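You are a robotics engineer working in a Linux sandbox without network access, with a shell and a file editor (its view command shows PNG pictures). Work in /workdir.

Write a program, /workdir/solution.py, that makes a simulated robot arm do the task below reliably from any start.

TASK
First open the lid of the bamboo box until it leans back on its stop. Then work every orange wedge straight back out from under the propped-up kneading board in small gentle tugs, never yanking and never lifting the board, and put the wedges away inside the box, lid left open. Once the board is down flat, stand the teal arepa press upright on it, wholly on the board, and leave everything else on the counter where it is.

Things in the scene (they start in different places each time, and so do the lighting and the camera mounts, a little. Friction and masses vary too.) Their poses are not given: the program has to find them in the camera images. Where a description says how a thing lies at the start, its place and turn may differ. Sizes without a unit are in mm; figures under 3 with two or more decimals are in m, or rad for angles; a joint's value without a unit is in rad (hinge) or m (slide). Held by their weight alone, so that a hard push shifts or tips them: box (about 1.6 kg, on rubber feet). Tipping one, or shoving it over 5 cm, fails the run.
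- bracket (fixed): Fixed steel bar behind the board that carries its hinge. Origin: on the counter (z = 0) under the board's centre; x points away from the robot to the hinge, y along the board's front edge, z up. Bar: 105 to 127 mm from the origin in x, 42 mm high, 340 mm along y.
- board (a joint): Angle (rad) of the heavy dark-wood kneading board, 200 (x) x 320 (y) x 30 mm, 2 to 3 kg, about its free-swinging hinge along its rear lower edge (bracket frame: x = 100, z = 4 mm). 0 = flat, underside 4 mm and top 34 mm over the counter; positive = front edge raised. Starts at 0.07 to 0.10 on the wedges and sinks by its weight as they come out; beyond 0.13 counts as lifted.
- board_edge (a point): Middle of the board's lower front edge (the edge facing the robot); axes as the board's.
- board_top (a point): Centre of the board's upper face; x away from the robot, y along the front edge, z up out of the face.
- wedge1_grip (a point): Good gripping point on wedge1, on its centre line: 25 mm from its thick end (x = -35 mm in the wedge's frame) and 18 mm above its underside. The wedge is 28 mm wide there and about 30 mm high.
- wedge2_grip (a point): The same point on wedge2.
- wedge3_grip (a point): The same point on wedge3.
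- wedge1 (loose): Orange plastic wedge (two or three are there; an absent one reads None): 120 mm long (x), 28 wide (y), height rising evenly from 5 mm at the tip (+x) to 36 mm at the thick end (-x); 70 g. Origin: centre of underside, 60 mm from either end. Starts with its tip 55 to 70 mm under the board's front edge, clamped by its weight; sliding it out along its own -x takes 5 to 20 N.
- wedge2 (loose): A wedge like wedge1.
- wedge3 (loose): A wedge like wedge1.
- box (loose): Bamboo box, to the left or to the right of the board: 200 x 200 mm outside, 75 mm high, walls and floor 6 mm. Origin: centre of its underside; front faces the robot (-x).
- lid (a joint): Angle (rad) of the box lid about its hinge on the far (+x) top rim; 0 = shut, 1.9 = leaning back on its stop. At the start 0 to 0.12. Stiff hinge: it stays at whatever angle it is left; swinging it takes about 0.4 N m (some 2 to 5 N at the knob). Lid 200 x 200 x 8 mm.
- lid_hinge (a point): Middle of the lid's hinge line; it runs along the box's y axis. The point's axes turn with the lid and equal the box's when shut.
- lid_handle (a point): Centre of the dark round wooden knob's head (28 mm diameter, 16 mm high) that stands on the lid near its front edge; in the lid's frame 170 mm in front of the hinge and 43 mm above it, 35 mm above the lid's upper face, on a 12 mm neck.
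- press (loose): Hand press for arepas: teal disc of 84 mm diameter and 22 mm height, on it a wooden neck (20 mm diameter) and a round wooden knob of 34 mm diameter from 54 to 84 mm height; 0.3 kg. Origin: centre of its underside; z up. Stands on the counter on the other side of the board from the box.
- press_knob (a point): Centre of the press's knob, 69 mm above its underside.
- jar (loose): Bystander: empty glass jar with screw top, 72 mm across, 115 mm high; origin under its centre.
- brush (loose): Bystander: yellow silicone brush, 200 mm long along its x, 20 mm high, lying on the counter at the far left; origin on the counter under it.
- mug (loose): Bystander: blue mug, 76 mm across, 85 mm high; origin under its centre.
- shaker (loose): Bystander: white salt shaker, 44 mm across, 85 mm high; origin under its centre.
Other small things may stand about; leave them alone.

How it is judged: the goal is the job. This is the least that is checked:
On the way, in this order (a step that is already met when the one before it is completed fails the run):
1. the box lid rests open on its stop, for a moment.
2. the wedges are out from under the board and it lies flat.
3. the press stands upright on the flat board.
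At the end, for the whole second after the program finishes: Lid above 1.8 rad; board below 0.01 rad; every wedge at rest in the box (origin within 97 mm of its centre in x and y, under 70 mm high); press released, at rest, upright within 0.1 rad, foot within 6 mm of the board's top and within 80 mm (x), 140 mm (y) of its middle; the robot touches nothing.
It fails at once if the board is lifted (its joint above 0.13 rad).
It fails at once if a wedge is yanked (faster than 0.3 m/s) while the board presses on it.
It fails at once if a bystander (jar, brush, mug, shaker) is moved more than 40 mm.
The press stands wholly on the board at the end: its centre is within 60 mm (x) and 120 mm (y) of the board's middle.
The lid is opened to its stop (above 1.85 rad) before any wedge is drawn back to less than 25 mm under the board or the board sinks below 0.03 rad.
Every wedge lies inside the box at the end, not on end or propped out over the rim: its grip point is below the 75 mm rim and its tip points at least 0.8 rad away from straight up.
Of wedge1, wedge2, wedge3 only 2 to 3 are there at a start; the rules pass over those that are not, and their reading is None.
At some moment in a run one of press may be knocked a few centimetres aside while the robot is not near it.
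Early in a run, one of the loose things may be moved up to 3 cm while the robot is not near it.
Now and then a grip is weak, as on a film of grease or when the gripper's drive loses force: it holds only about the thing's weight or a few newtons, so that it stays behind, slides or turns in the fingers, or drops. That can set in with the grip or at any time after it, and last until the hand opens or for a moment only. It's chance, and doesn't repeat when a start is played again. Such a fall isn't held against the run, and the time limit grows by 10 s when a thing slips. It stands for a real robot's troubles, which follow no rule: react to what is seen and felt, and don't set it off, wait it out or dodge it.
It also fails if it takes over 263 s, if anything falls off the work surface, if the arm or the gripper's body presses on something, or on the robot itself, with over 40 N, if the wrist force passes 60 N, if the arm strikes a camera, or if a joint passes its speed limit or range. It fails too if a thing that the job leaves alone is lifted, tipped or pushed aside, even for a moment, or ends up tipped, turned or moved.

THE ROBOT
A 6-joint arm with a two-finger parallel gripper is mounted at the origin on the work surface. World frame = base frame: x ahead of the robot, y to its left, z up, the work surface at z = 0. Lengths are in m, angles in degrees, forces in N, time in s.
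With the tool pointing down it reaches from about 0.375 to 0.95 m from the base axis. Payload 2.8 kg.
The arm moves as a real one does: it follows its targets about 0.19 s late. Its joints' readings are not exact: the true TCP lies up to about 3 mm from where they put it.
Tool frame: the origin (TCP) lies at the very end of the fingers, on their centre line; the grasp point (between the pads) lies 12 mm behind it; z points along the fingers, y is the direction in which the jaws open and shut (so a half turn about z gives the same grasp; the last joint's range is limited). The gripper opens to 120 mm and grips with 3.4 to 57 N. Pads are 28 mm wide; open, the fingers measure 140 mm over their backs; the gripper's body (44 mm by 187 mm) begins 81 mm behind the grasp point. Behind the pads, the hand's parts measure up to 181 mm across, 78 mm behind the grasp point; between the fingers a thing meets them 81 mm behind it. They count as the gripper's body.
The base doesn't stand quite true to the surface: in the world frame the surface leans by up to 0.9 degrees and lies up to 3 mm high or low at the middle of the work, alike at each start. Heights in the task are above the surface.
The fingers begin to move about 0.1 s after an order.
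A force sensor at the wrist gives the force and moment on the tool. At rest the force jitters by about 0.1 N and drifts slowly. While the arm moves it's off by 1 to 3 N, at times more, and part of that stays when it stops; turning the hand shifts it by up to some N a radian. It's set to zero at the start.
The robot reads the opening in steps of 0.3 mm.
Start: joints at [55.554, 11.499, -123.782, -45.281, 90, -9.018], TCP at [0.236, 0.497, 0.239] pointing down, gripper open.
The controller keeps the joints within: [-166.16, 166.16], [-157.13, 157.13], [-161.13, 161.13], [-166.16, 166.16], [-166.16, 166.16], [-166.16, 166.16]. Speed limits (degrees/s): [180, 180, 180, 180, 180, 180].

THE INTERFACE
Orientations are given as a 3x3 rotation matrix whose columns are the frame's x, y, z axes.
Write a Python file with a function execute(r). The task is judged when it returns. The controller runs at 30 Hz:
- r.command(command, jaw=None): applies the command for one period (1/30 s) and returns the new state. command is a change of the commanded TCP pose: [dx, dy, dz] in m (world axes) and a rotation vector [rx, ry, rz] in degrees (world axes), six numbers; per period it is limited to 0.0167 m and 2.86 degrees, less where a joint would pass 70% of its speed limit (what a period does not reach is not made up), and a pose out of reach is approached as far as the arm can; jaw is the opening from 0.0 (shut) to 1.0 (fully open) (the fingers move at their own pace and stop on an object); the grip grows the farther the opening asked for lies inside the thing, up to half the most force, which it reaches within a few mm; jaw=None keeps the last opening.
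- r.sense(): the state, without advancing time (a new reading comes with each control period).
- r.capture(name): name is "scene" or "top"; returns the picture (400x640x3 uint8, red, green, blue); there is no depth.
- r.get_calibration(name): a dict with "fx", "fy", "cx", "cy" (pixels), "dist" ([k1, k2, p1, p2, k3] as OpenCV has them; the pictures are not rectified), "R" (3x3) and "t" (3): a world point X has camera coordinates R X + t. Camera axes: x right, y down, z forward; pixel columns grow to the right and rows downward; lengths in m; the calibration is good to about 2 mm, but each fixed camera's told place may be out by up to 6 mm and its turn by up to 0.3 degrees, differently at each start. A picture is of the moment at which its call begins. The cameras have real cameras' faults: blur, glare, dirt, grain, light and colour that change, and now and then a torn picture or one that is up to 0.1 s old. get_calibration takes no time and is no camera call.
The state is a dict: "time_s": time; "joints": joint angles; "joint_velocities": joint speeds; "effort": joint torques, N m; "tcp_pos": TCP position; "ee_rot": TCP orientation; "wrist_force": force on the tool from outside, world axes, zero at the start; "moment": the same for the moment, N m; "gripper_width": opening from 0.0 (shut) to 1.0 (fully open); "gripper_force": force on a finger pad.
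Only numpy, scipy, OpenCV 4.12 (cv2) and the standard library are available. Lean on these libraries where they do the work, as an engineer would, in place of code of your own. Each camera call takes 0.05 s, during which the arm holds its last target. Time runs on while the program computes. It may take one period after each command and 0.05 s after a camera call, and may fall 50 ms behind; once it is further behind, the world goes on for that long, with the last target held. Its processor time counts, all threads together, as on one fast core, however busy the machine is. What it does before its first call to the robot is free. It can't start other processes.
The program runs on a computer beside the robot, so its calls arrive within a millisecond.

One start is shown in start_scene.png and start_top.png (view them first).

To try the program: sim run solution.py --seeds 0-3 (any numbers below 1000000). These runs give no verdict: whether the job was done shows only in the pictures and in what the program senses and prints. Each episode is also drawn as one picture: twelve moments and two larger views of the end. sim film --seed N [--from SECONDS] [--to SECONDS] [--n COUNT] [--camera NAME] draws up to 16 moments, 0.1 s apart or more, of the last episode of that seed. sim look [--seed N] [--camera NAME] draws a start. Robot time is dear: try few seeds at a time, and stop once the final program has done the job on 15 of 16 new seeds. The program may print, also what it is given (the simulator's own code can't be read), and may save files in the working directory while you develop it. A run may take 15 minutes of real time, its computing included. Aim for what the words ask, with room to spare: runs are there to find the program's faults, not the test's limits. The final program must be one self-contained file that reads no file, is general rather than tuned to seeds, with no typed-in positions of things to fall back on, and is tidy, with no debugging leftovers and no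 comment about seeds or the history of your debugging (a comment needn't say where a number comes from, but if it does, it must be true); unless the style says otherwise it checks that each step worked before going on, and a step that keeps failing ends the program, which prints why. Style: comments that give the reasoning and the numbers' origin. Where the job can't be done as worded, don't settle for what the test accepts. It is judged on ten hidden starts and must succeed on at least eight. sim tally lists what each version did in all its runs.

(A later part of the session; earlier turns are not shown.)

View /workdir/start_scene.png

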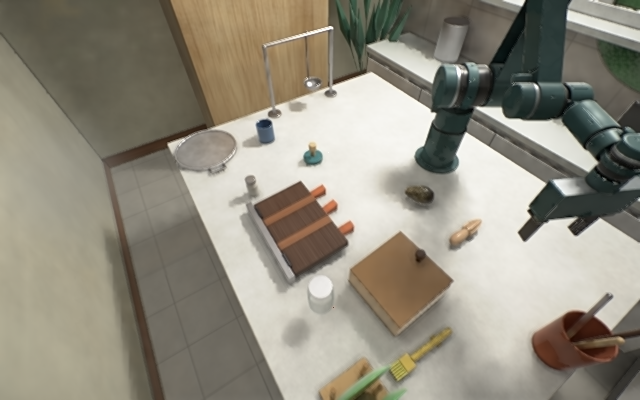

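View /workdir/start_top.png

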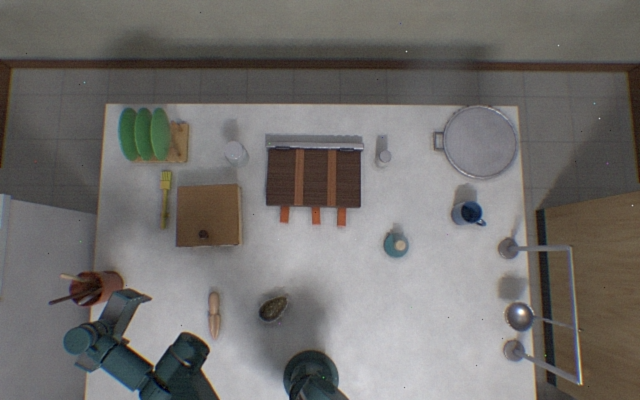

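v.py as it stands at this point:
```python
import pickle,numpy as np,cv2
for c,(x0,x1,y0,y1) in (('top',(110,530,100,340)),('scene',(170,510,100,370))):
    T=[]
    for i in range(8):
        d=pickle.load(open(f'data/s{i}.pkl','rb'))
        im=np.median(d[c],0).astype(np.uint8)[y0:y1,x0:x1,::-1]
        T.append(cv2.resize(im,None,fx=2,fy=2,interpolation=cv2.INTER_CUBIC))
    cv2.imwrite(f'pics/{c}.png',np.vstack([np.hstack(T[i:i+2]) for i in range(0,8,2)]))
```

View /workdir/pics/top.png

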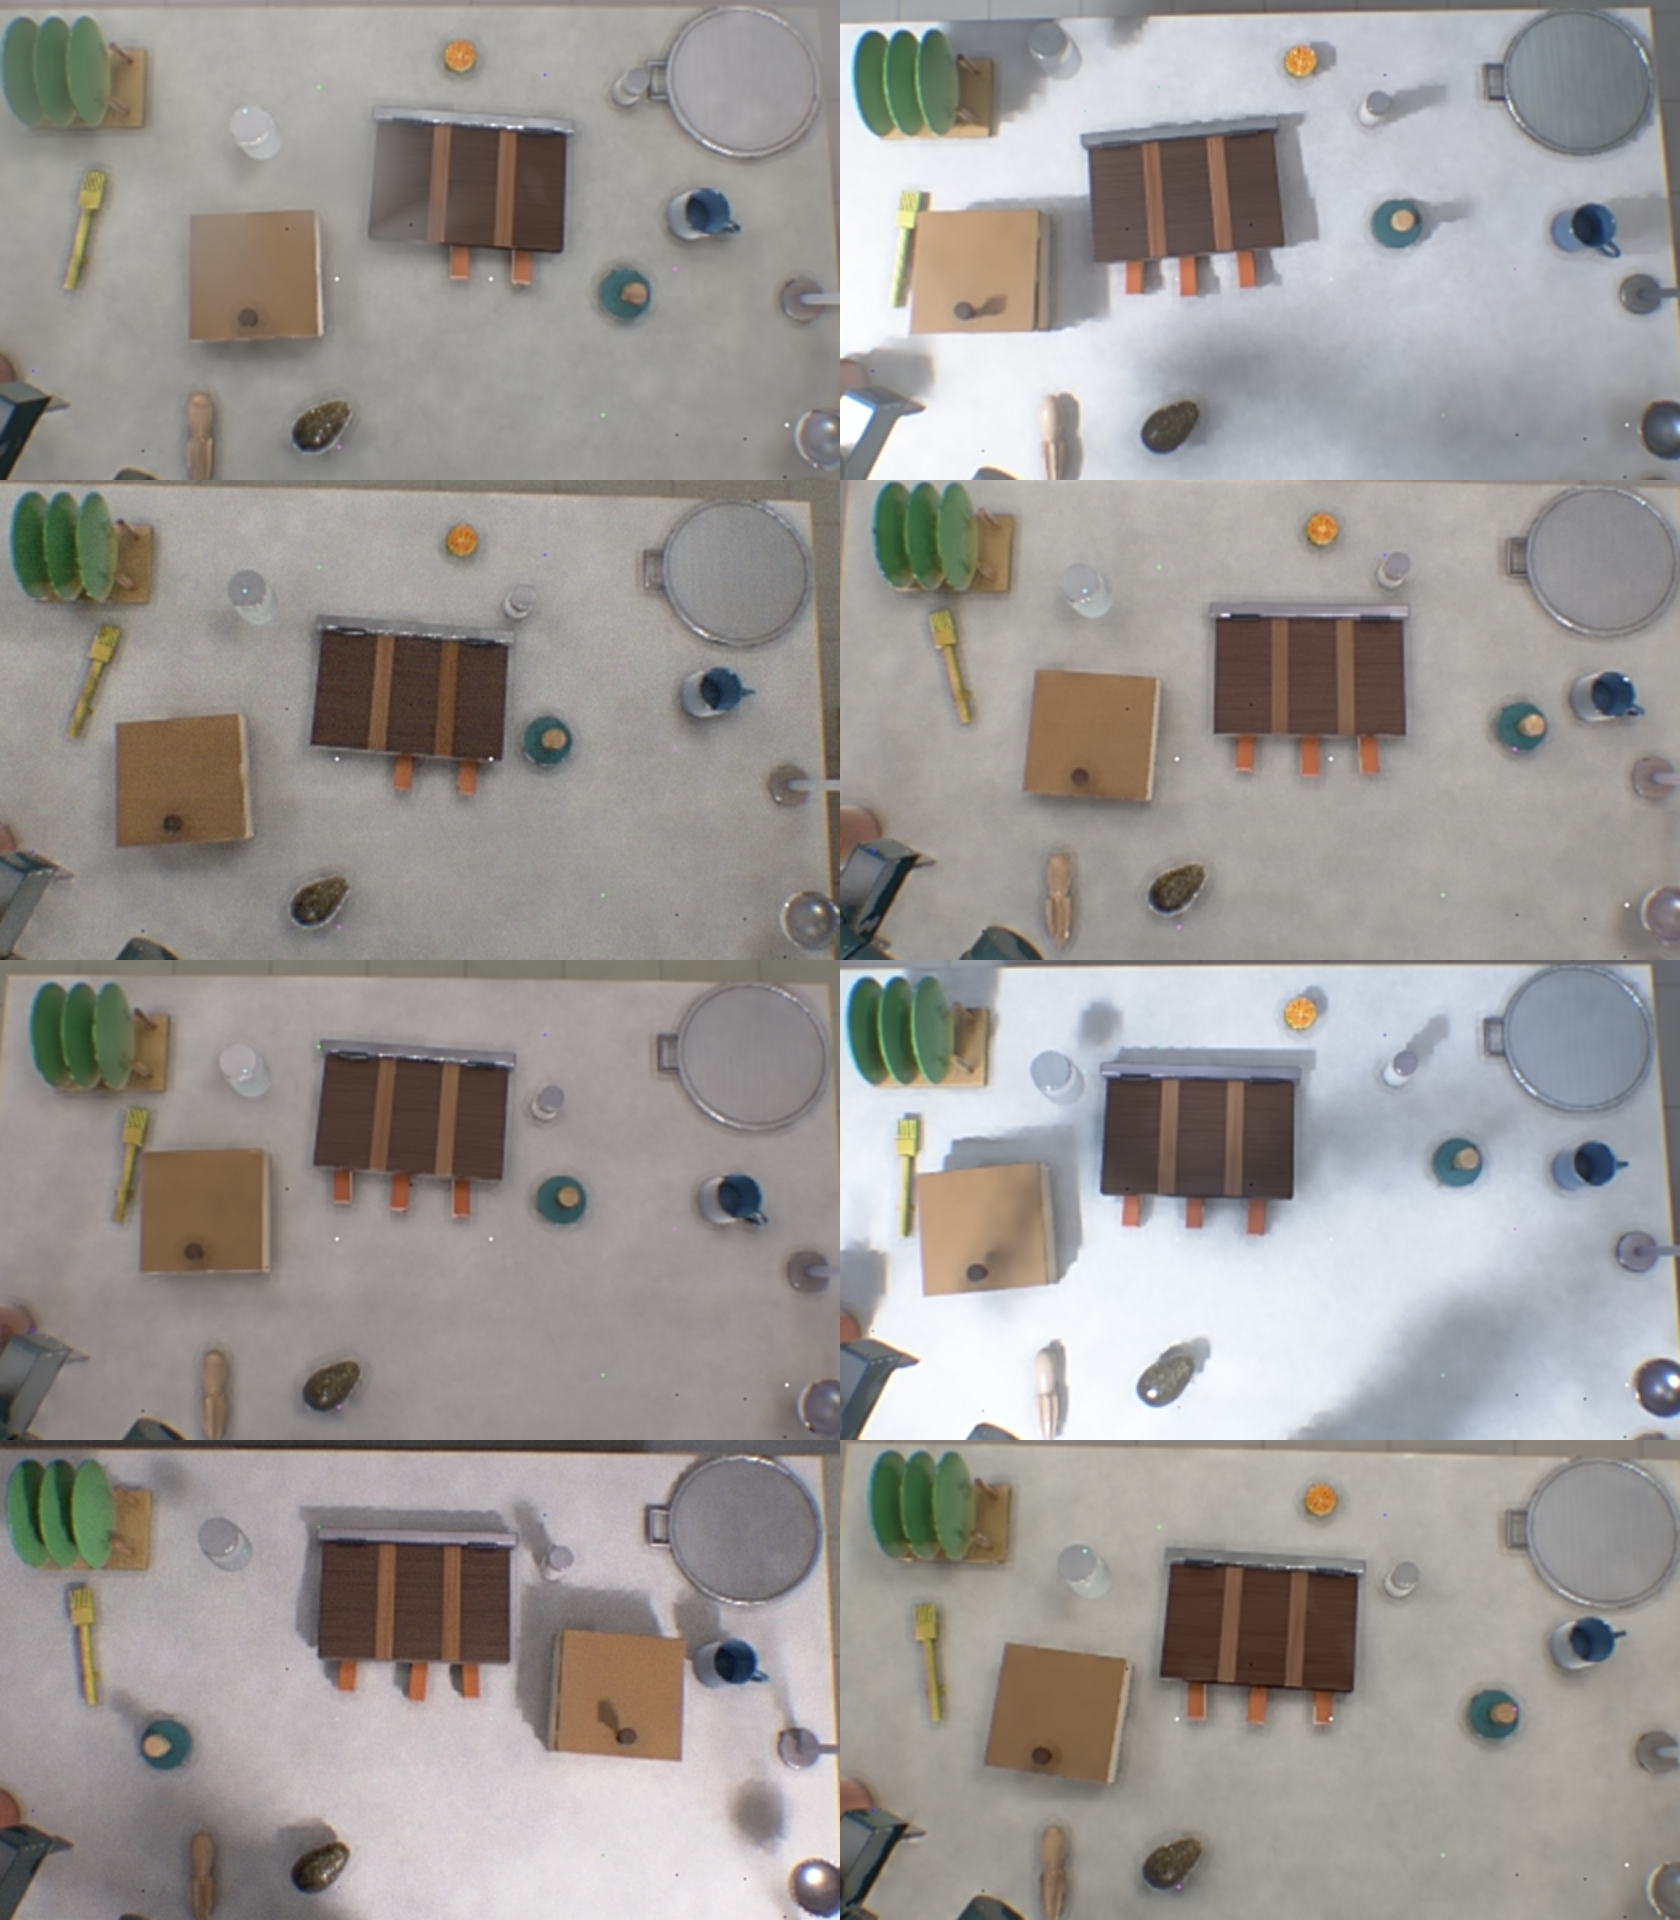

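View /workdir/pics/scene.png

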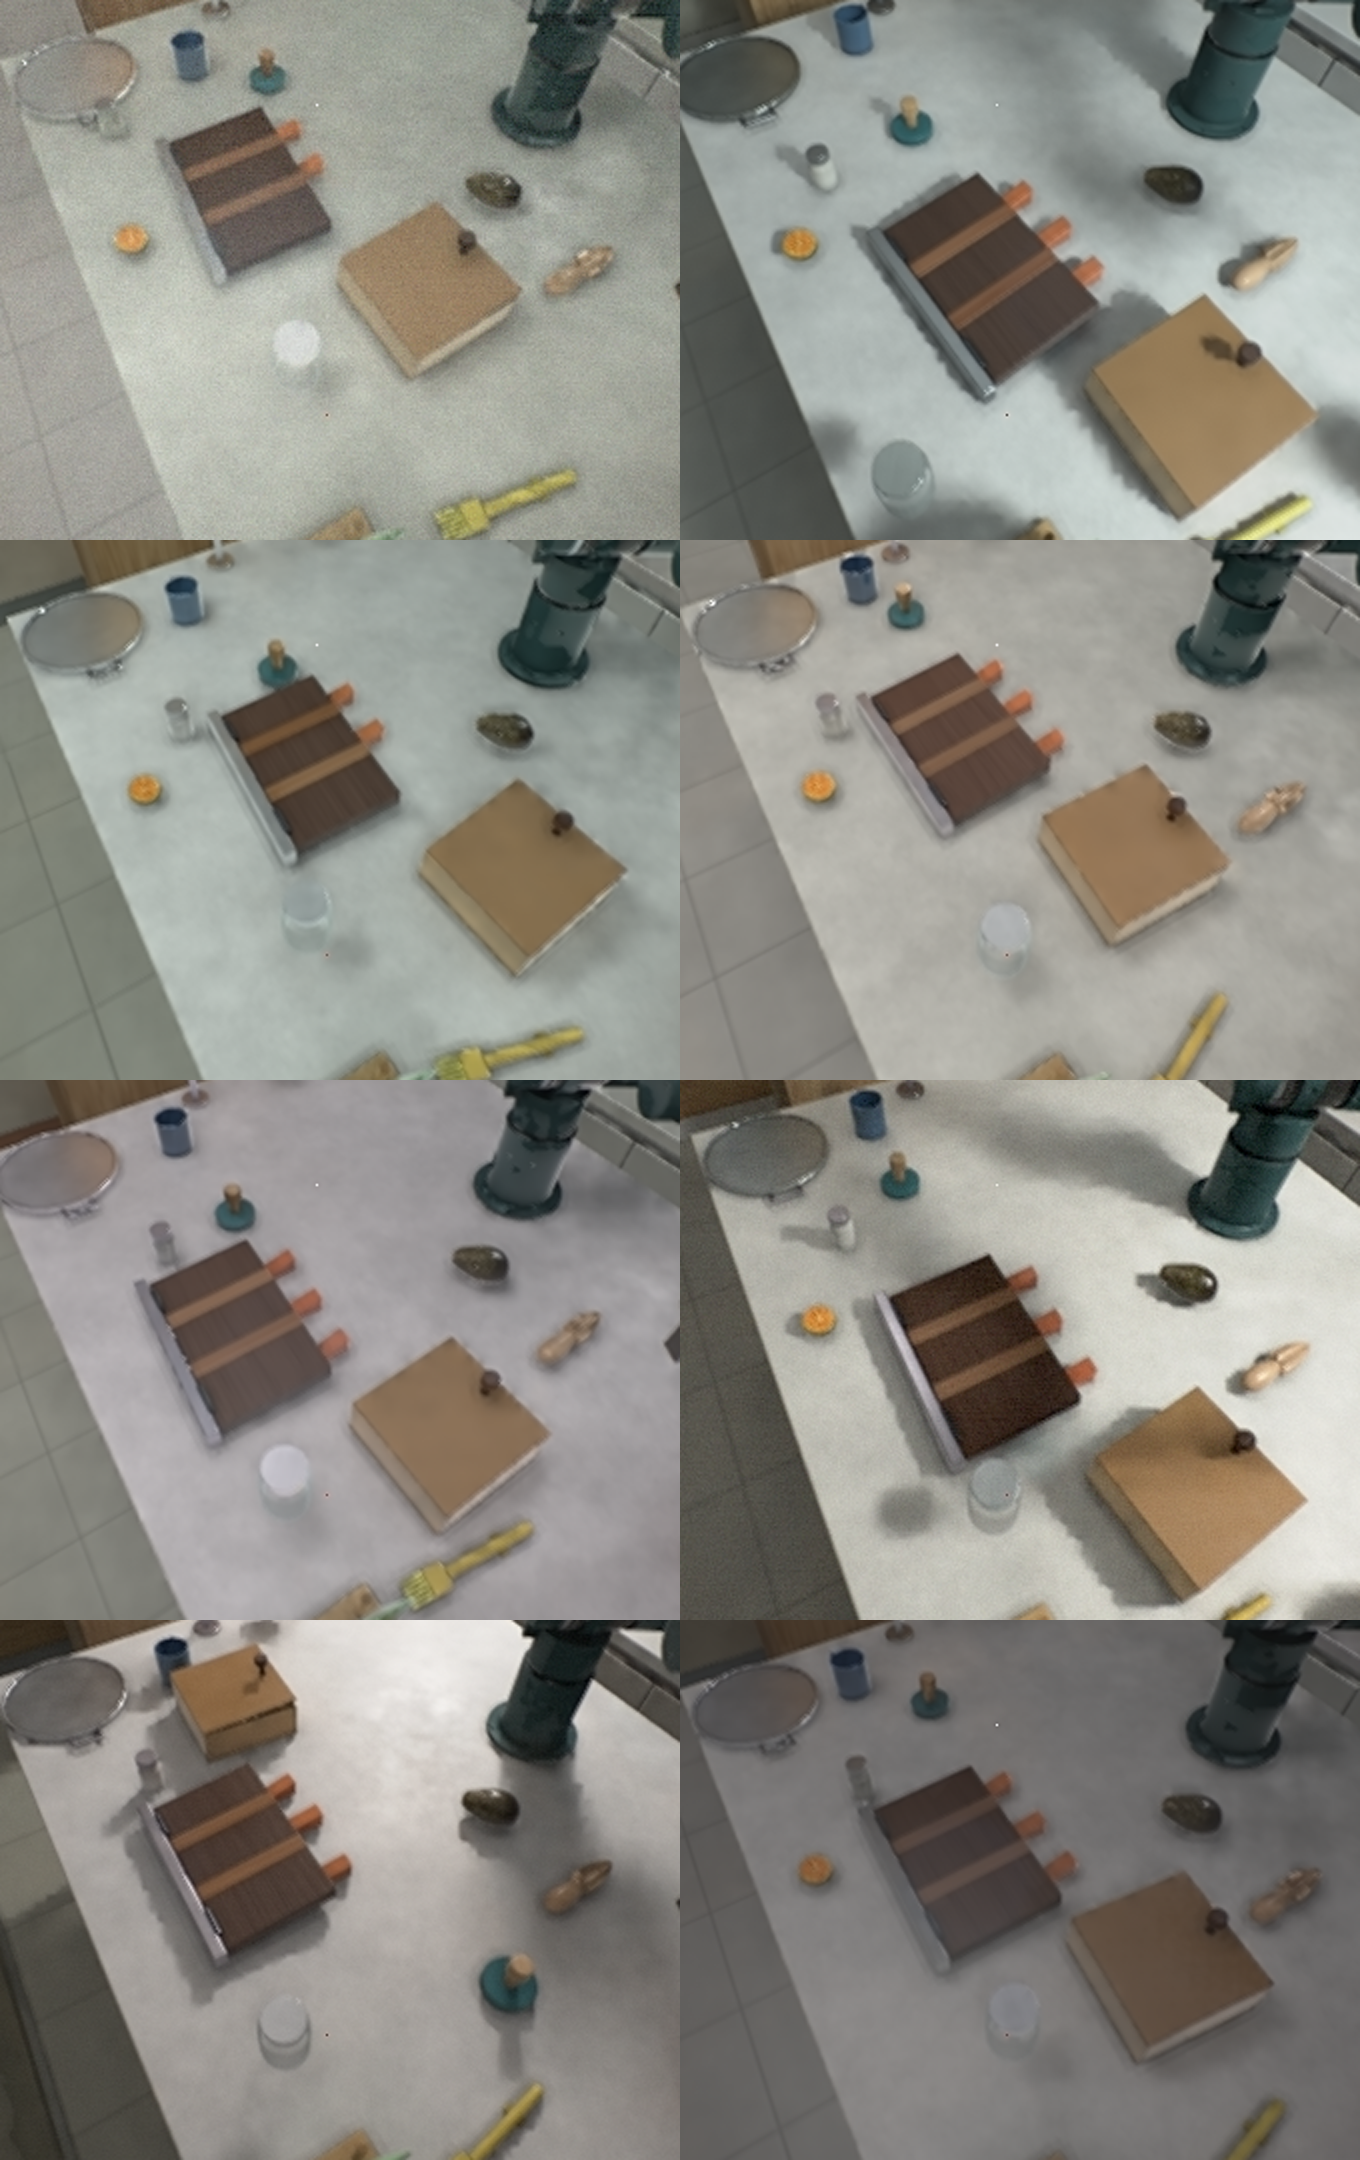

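```bash
cd /workdir; cat > v2.py <<'E'
import pickle,numpy as np,cv2
def rect(im,c,z,x0,x1,y0,y1,res):
    xs=np.arange(x1,x0,-res);ys=np.arange(y1,y0,-res)
    X,Y=np.meshgrid(xs,ys,indexing='ij')
    P=np.stack([X,Y,X*0+z],-1).reshape(-1,3)
    uv=cv2.projectPoints(P,cv2.Rodrigues(c['R'])[0],c['t'],np.array([[c['fx'],0,c['cx']],[0,c['fy'],c['cy']],[0,0,1]]),c['dist'])[0].reshape(*X.shape,2).astype('f')
    return cv2.remap(im,uv,None,cv2.INTER_CUBIC)
T=[]
for i in (0,1,2,6):
    d=pickle.load(open(f'data/s{i}.pkl','rb'))
    for c in('top','scene'): print(c,-d['c'+c]['R'].T@d['c'+c]['t'],[round(f.mean(),1) for f in d[c]])
    im=rect(np.median(d['top'],0).astype(np.uint8)[...,::-1],d['ctop'],.03,.15,.9,-.6,.6,.00125).copy()
    for x in np.arange(.2,.9,.1):
        for y in np.arange(-.5,.6,.1): cv2.circle(im,(int((.6-y)/.00125),int((.9-x)/.00125)),2,(0,0,255),-1)
        cv2.putText(im,'%.1f'%x,(2,int((.9-x)/.00125)),0,.5,(0,0,255))
    T.append(im)
cv2.imwrite('pics/r.png',np.vstack([np.hstack(T[:2]),np.hstack(T[2:])]))
E
python3 v2.py
```

View /workdir/pics/r.png

View /workdir/pics/look_1.png

```text
top [ 0.41170576 -0.00645741  1.32891419] [np.float64(134.6), np.float64(134.6), np.float64(134.6), np.float64(133.0), np.float64(134.6), np.float64(134.6), np.float64(134.6)]
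scene [0.85993578 0.52250027 0.88167122] [np.float64(127.5), np.float64(126.3), np.float64(127.8), np.float64(126.0), np.float64(127.0), np.float64(126.3), np.float64(126.0)]
top [0.39394808 0.00405721 1.3497911 ] [np.float64(139.8), np.float64(143.4), np.float64(143.4), np.float64(137.0), np.float64(143.4), np.float64(137.4), np.float64(143.4)]
scene [0.86318991 0.50119255 0.84327393] [np.float64(114.3), np.float64(114.5), np.float64(114.1), np.float64(114.7), np.float64(114.3), np.float64(114.5), np.float64(114.7)]
top [0.40531265 0.0209976  1.35528411] [np.float64(111.4), np.float64(113.1), np.float64(115.4), np.float64(113.0), np.float64(132.2), np.float64(119.9), np.float64(120.7)]
scene [0.8794134  0.52869616 0.86769029] [np.float64(117.8), np.float64(118.2), np.float64(117.9), np.float64(118.0), np.float64(118.1), np.float64(117.8), np.float64(118.1)]
top [ 0.43114391 -0.01008002  1.3436686 ] [np.float64(115.9), np.float64(125.5), np.float64(111.6), np.float64(132.0), np.float64(123.2), np.float64(124.0), np.float64(127.5)]
scene [0.86168777 0.5167223  0.87421684] [np.float64(110.2), np.float64(110.1), np.float64(110.2), np.float64(110.3), np.float64(110.1), np.float64(110.1), np.float64(110.1)]
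```

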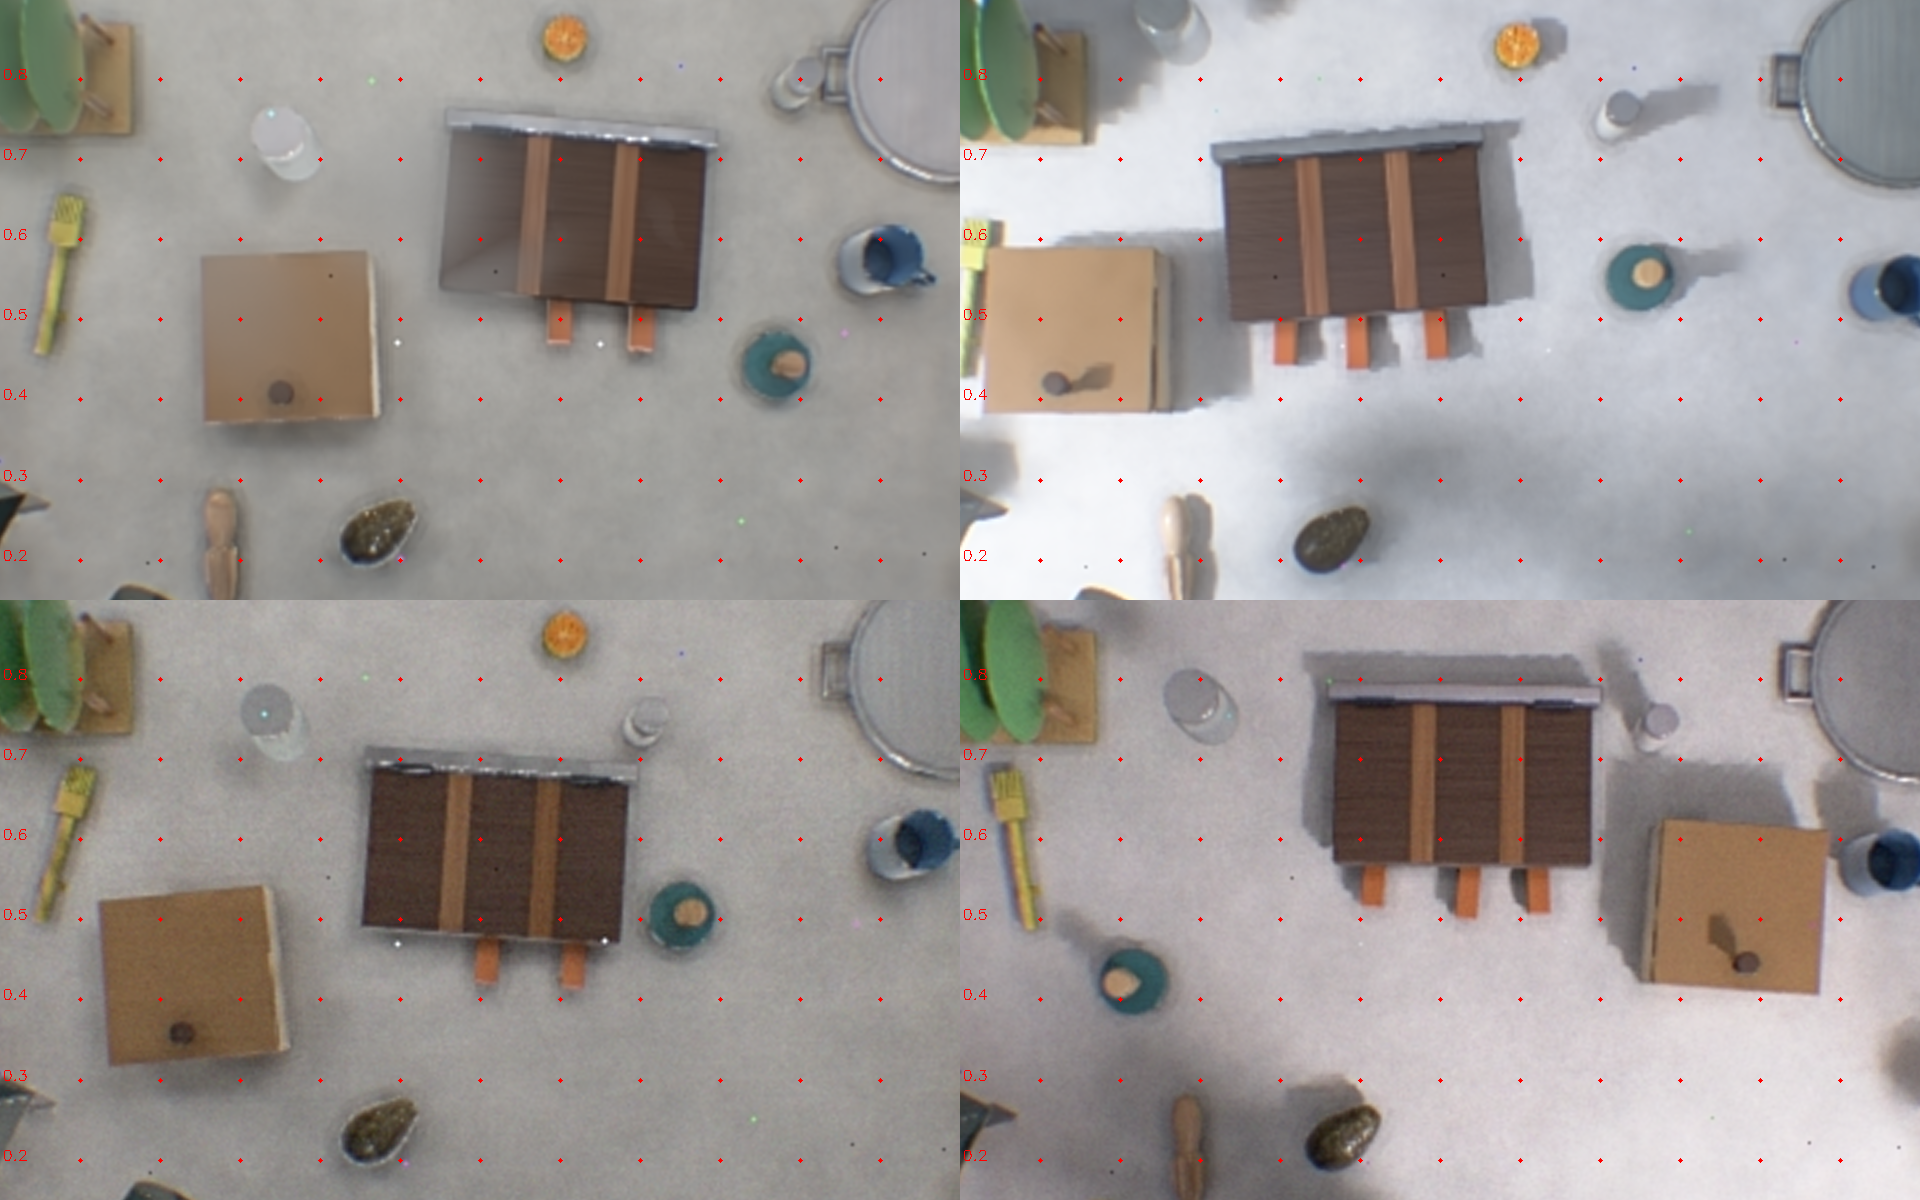

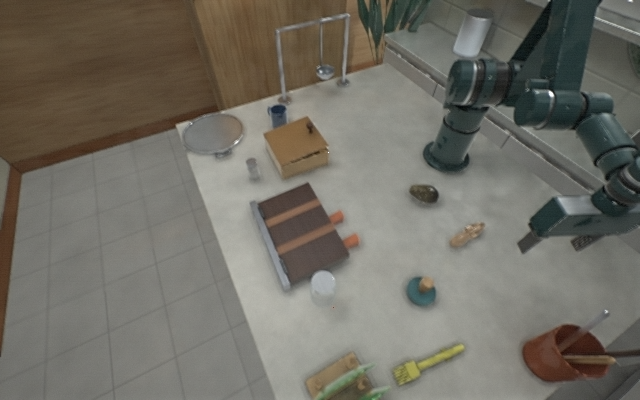

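```bash
cd /workdir; cat > probe2.py <<'E'
import numpy as np, pickle
from scipy.spatial.transform import Rotation as Ro
def tool(yaw,tilt=0): return Ro.from_euler('z',yaw,degrees=True)*Ro.from_euler('y',tilt,degrees=True)*Ro.from_euler('x',180,degrees=True)
def execute(r):
    L=[];s=r.sense();C=[s['tcp_pos'].copy(),Ro.from_matrix(s['ee_rot'])];I={}
    def step(p,R,jaw=None):
        s=r.command(np.r_[p-C[0],(R*C[1].inv()).as_rotvec(degrees=True)],jaw);C[:]=np.array(p),R
        L.append(dict(s,cp=C[0],cR=R.as_matrix()));return s
    def hold(t,jaw=None):
        for i in range(int(t*30)): s=step(*C,jaw)
        return s
    def rep(n):
        s=r.sense();print(n,round(s['time_s'],1),C[0].round(3),'err',((s['tcp_pos']-C[0])*1e3).round(1),(Ro.from_matrix(s['ee_rot'])*C[1].inv()).as_rotvec(degrees=True).round(2),'q',s['joints'].round(0),'F',s['wrist_force'].round(1))
    def move(p,R,v=.2):
        p=np.array(p);p0,R0=C;w=(R*R0.inv()).as_rotvec();n=int(30*max(np.linalg.norm(p-p0)/v,np.linalg.norm(w)/.7,.3))
        for i in range(1,n+1):
            u=i/n;u=u*u*(3-2*u);step(p0+(p-p0)*u,Ro.from_rotvec(w*u)*R0)
        hold(.8);rep('mv')
    hold(1.5,0);rep('start')
    for x,y in((.33,.45),(.42,.1),(.68,.1),(.36,-.3)):
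        move([x,y,.2],tool(0 if x<.6 else 60));move([x,y,.025],C[1])
        if y==.1 and x<.6: I['a']=[r.capture(c) for c in('top','scene')]
        f0=r.sense()['wrist_force']
        for i in range(150):
            s=step(C[0]-[0,0,.0003],C[1])
            if s['wrist_force'][2]-f0[2]>4:break
        rep('touch');hold(.6);rep('held');move([x,y,.2],C[1])
    move([.45,0,.12],tool(0));move([.37,0,.1],tool(0));move([.34,0,.08],tool(0),.03);move([.34,0,.08],tool(0,15));I['b']=[r.capture(c) for c in('top','scene')]
    hold(1.5,1)
    move([.42,.25,.2],tool(0,-15));move([.55,.3,.28],tool(0,40));I['c']=[r.capture(c) for c in('top','scene')];move([.7,.35,.25],tool(0,20))
    move([.3,.4,.3],tool(30));move([.2,.42,.3],tool(50));I['d']=[r.capture(c) for c in('top','scene')]
    pickle.dump((L,I),open('data/kin.pkl','wb'))
E
sim run probe2.py --seeds 0
```

```text
seed 0: ran (63.63 s)
  peaks (forces smoothed over 0.04 s; joint_speed as a share of its limit): {'wrist_N': 29.8, 'joint_speed': 0.64}
  printed:
    start 1.5 [0.233 0.493 0.232] err [0.2 0.2 0.3] [ 0.04 -0.03 -0.  ] q [  56.   12. -124.  -45.   90.   -9.] F [0.1 0.4 0.5]
    mv 3.9 [0.33 0.45 0.2 ] err [2.6 4.1 6.7] [-0.15 -0.92  0.01] q [  45.   17. -124.  -51.   89.   45.] F [ 0.6 -0.4  0.3]
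    mv 5.6 [0.33  0.45  0.025] err [3.2 4.7 7.1] [-0.09 -0.98  0.  ] q [  45.   44. -126.  -80.   89.   45.] F [ 0.5 -0.5  0.7]
    touch 9.4 [ 0.33   0.45  -0.009] err [2.9 4.1 8.4] [-0.15 -0.97  0.01] q [  45.   49. -125.  -85.   89.   45.] F [-1.7 -3.1  7.4]
    held 10.0 [ 0.33   0.45  -0.009] err [2.9 4.1 8.3] [-0.06 -1.1   0.03] q [  45.   49. -125.  -85.   89.   45.] F [ -8.8 -11.1  21.7]
    mv 11.8 [0.33 0.45 0.2 ] err [2.7 4.1 6.6] [-0.15 -0.93  0.01] q [  45.   17. -124.  -51.   89.   45.] F [ 0.8 -0.2  0.6]
    mv 14.4 [0.42 0.1  0.2 ] err [3.1 4.3 7.8] [-0.13 -1.08  0.01] q [   3.    2. -144.  -57.   90.    3.] F [ 0.7 -0.2  0.5]
    mv 16.1 [0.42  0.1   0.025] err [2.8 4.2 6.8] [-0.14 -0.95  0.01] q [   3.   44. -147. -102.   90.    3.] F [ 0.9 -0.3  0.4]
    touch 20.0 [ 0.42  0.1  -0.01] err [2.8 4.  8.8] [-0.14 -1.01 -0.02] q [   2.   52. -145. -108.   90.    3.] F [-3.3 -0.8  9.3]
    held 20.6 [ 0.42  0.1  -0.01] err [2.9 3.9 8.8] [-0.15 -1.22 -0.02] q [   3.   52. -145. -108.   90.    3.] F [-11.1  -1.5  26.2]
    mv 22.4 [0.42 0.1  0.2 ] err [2.7 3.9 6.5] [-0.14 -0.92 -0.03] q [   2.    2. -144.  -57.   90.    3.] F [0.8 0.1 0.7]
    mv 24.7 [0.68 0.1  0.2 ] err [2.7 4.2 6.7] [ 0.73 -0.59  0.  ] q [   1.   30. -102.  -43.   91.  -59.] F [-0.   0.4  0.5]
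    mv 26.4 [0.68  0.1   0.025] err [2.9 4.2 6.9] [ 0.74 -0.61  0.  ] q [   1.   50. -104.  -64.   91.  -59.] F [0.1 0.  0.7]
    touch 29.8 [ 0.68   0.1   -0.006] err [2.8 4.2 8.3] [ 0.73 -0.6  -0.  ] q [   1.   53. -103.  -67.   91.  -59.] F [-2.6  0.7  5. ]
    held 30.4 [ 0.68   0.1   -0.006] err [2.9 4.2 8.2] [ 0.7  -0.69 -0.01] q [   1.   54. -103.  -68.   91.  -59.] F [-12.9  -0.1  16.9]
    mv 32.2 [0.68 0.1  0.2 ] err [2.7 4.3 6.5] [ 0.78 -0.59  0.  ] q [   1.   30. -102.  -43.   91.  -59.] F [0.3 0.3 0.6]
    mv 35.5 [ 0.36 -0.3   0.2 ] err [2.9 4.1 7. ] [-0.17 -0.97  0.01] q [ -50.    6. -139.  -56.   91.  -50.] F [ 0.7 -0.5  0.6]
    mv 37.2 [ 0.36  -0.3    0.025] err [2.7 4.1 6.8] [-0.17 -0.92  0.01] q [ -50.   43. -142.  -95.   91.  -50.] F [ 0.8 -0.5  0.6]
    touch 41.2 [ 0.36  -0.3   -0.011] err [2.6 3.9 8.8] [-0.21 -0.98 -0.03] q [ -50.   50. -140. -101.   91.  -50.] F [-1.3  1.8  7.2]
    held 41.8 [ 0.36  -0.3   -0.011] err [2.6 4.  8.7] [-0.37 -1.1  -0.02] q [ -50.   50. -140. -102.   91.  -50.] F [-8.1  9.8 26.7]
    mv 43.7 [ 0.36 -0.3   0.2 ] err [2.5 4.  6.5] [-0.13 -0.94 -0.  ] q [ -50.    6. -139.  -56.   91.  -50.] F [ 0.8 -0.3  0.6]
    mv 46.1 [0.45 0.   0.12] err [2.7 4.1 6.7] [-0.14 -0.94 -0.  ] q [ -10.   21. -145.  -77.   90.  -10.] F [ 0.6 -0.1  0.4]
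    mv 47.3 [0.37 0.   0.1 ] err [3.1 4.  6.9] [-0.19 -0.97 -0.  ] q [ -13.   24. -158.  -93.   90.  -13.] F [ 0.7 -0.1  0.5]
    mv 49.3 [0.34 0.   0.08] err [13.4  4.1  6.9] [-0.16 -0.79  0.01] q [ -13.   33. -161. -104.   90.  -13.] F [ 0.6 -0.1  0.6]
    mv 50.4 [0.34 0.   0.08] err [10.9  4.4  5.6] [-0.11 -2.6   0.03] q [ -12.   19. -151.  -68.   87.  -11.] F [ 0.4 -0.1  0.2]
    mv 54.3 [0.42 0.25 0.2 ] err [11.8  4.2  6. ] [-0.14 -2.66 -0.05] q [  24.   17. -145.  -88.   83.   23.] F [ 0.8 -0.6  1.1]
    mv 56.4 [0.55 0.3  0.28] err [11.8  4.3  6. ] [-0.13 -2.7   0.1 ] q [ 17.  35. -67.  24. 100.  14.] F [ 0.4 -0.4  0.1]
    mv 58.1 [0.7  0.35 0.25] err [11.7  4.2  6.1] [-0.13 -2.66  0.04] q [ 19.  46. -56.   4.  95.  18.] F [ 0.6 -0.2  0.2]
    mv 60.9 [0.3 0.4 0.3] err [11.9  4.3  6.1] [ 1.22 -2.39 -0.01] q [  43.   -1. -126.  -38.   89.   13.] F [0.8 0.1 0.7]
    mv 62.2 [0.2  0.42 0.3 ] err [12.   4.3  6.2] [ 1.97 -1.86 -0.02] q [  53.   -7. -131.  -37.   90.    3.] F [0.6 0.4 0.8]
seed 0 drawn, picture: /workdir/pics/film_9_0.png
1 run
```

```bash
cd /workdir; cat > kin.py <<'E'
import pickle,numpy as np,cv2
from scipy.optimize import least_squares
L,I=pickle.load(open('data/kin.pkl','rb'))
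q=np.radians([s['joints'] for s in L]);P=np.array([s['tcp_pos'] for s in L]);Z=np.array([s['ee_rot'][:,2] for s in L])
a=q[:,1];b=a-q[:,2];c=b+q[:,3]
er=np.c_[np.cos(q[:,0]),np.sin(q[:,0]),0*a];et=np.c_[-er[:,1],er[:,0],0*a];ez=0*er+[0,0,1]
f=lambda t:er*np.sin(t)[:,None]+ez*np.cos(t)[:,None]
A=np.stack([ez,et,f(a),f(b),f(c),Z],-1).reshape(-1,6)
x=np.linalg.lstsq(A,P.ravel(),rcond=None)[0];print(x,np.abs(A@x-P.ravel()).max())
F=np.array([s['wrist_force'] for s in L])
im=np.full((500,len(L),3),255,np.uint8)
for k in range(-4,5): cv2.line(im,(0,250+50*k),(len(L),250+50*k),(220,220,220))
for k,col in enumerate([(0,0,255),(0,160,0),(255,0,0)]): cv2.polylines(im,[np.c_[np.arange(len(L)),250-50*F[:,k]].astype(np.int32)],False,col)
T=np.vstack([np.hstack([I[k][j] for k in 'abc']) for j in(0,1)])[...,::-1]
cv2.imwrite('pics/k.png',np.vstack([T,cv2.resize(im,(1920,500))]))
E
python3 kin.py
```

View /workdir/pics/k.png

```text
[0.32986 0.08623 0.41934 0.36902 0.19995 0.24006] 8.326672684688674e-16
```

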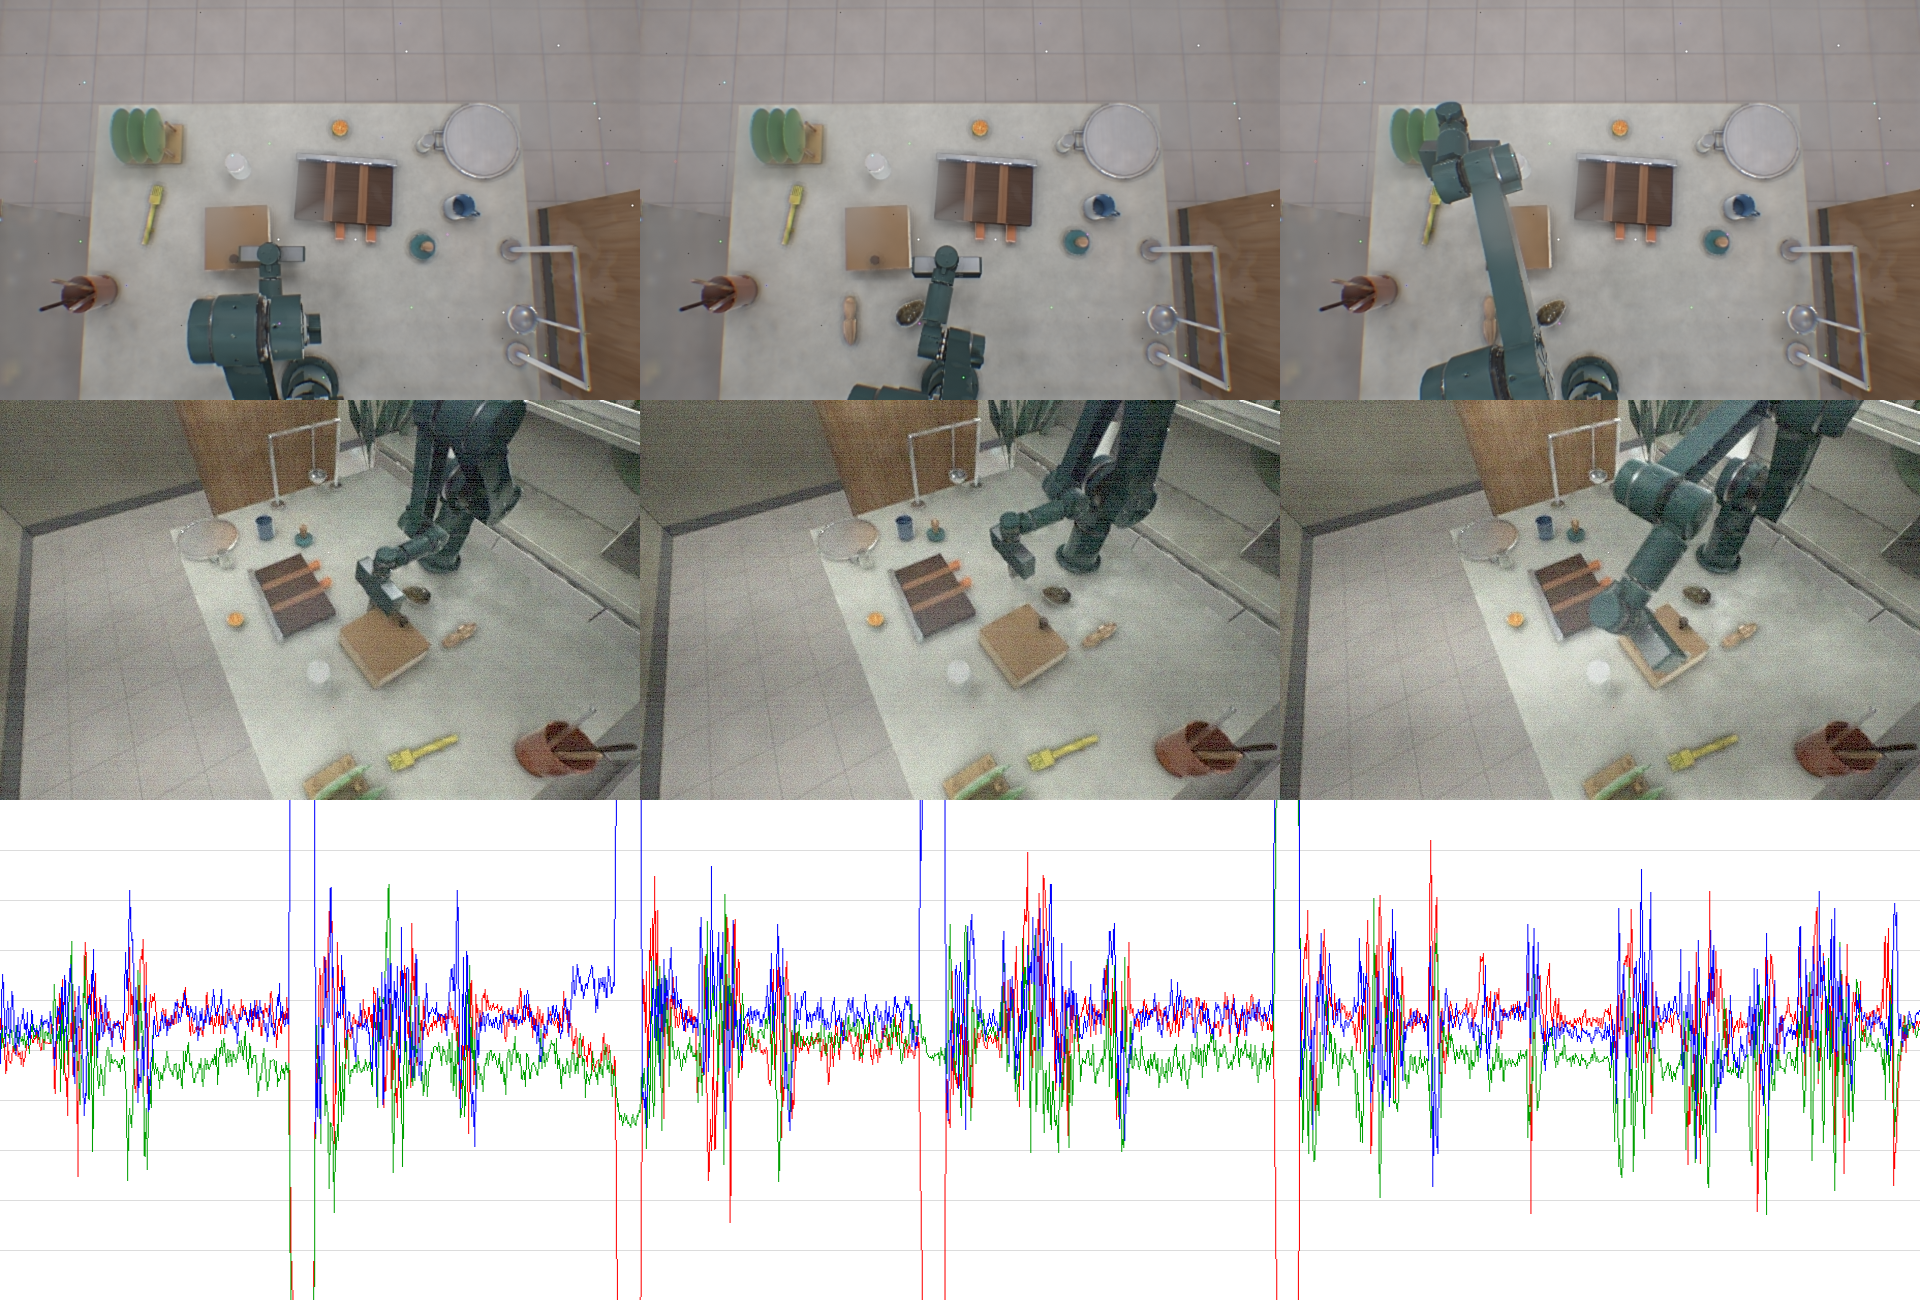

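```bash
cd /workdir; cat > v3.py <<'E'
import pickle,numpy as np,cv2
T=[];Z=[]
for i in range(8):
    d=pickle.load(open(f'data/s{i}.pkl','rb'))
    im=np.median(d['top'],0).astype('f')[110:300,130:500]
    im=im/np.median(im.reshape(-1,3),0)*.65
    lab=cv2.cvtColor(np.clip(im,0,1),cv2.COLOR_RGB2Lab)
    T.append(np.hstack([lab[...,0]*2.5,128+lab[...,1]*3.5,128+lab[...,2]*3,128+5*(lab[...,1]-.35*lab[...,2])]))
cv2.imwrite('pics/a.png',np.vstack(T))
for i,c,(x,y) in((5,'scene',(425,300)),(6,'scene',(288,140)),(2,'scene',(432,265))):
    d=pickle.load(open(f'data/s{i}.pkl','rb'))
    Z.append(cv2.resize(np.median(d[c],0)[y-55:y+55,x-55:x+55,::-1],None,fx=5,fy=5,interpolation=cv2.INTER_CUBIC))
cv2.imwrite('pics/b.png',np.hstack(Z))
E
python3 v3.py
```

View /workdir/pics/a.png

View /workdir/pics/b.png

```text
[ WARN:0@0.656] global loadsave.cpp:1063 imwrite_ Unsupported depth image for selected encoder is fallbacked to CV_8U.
```

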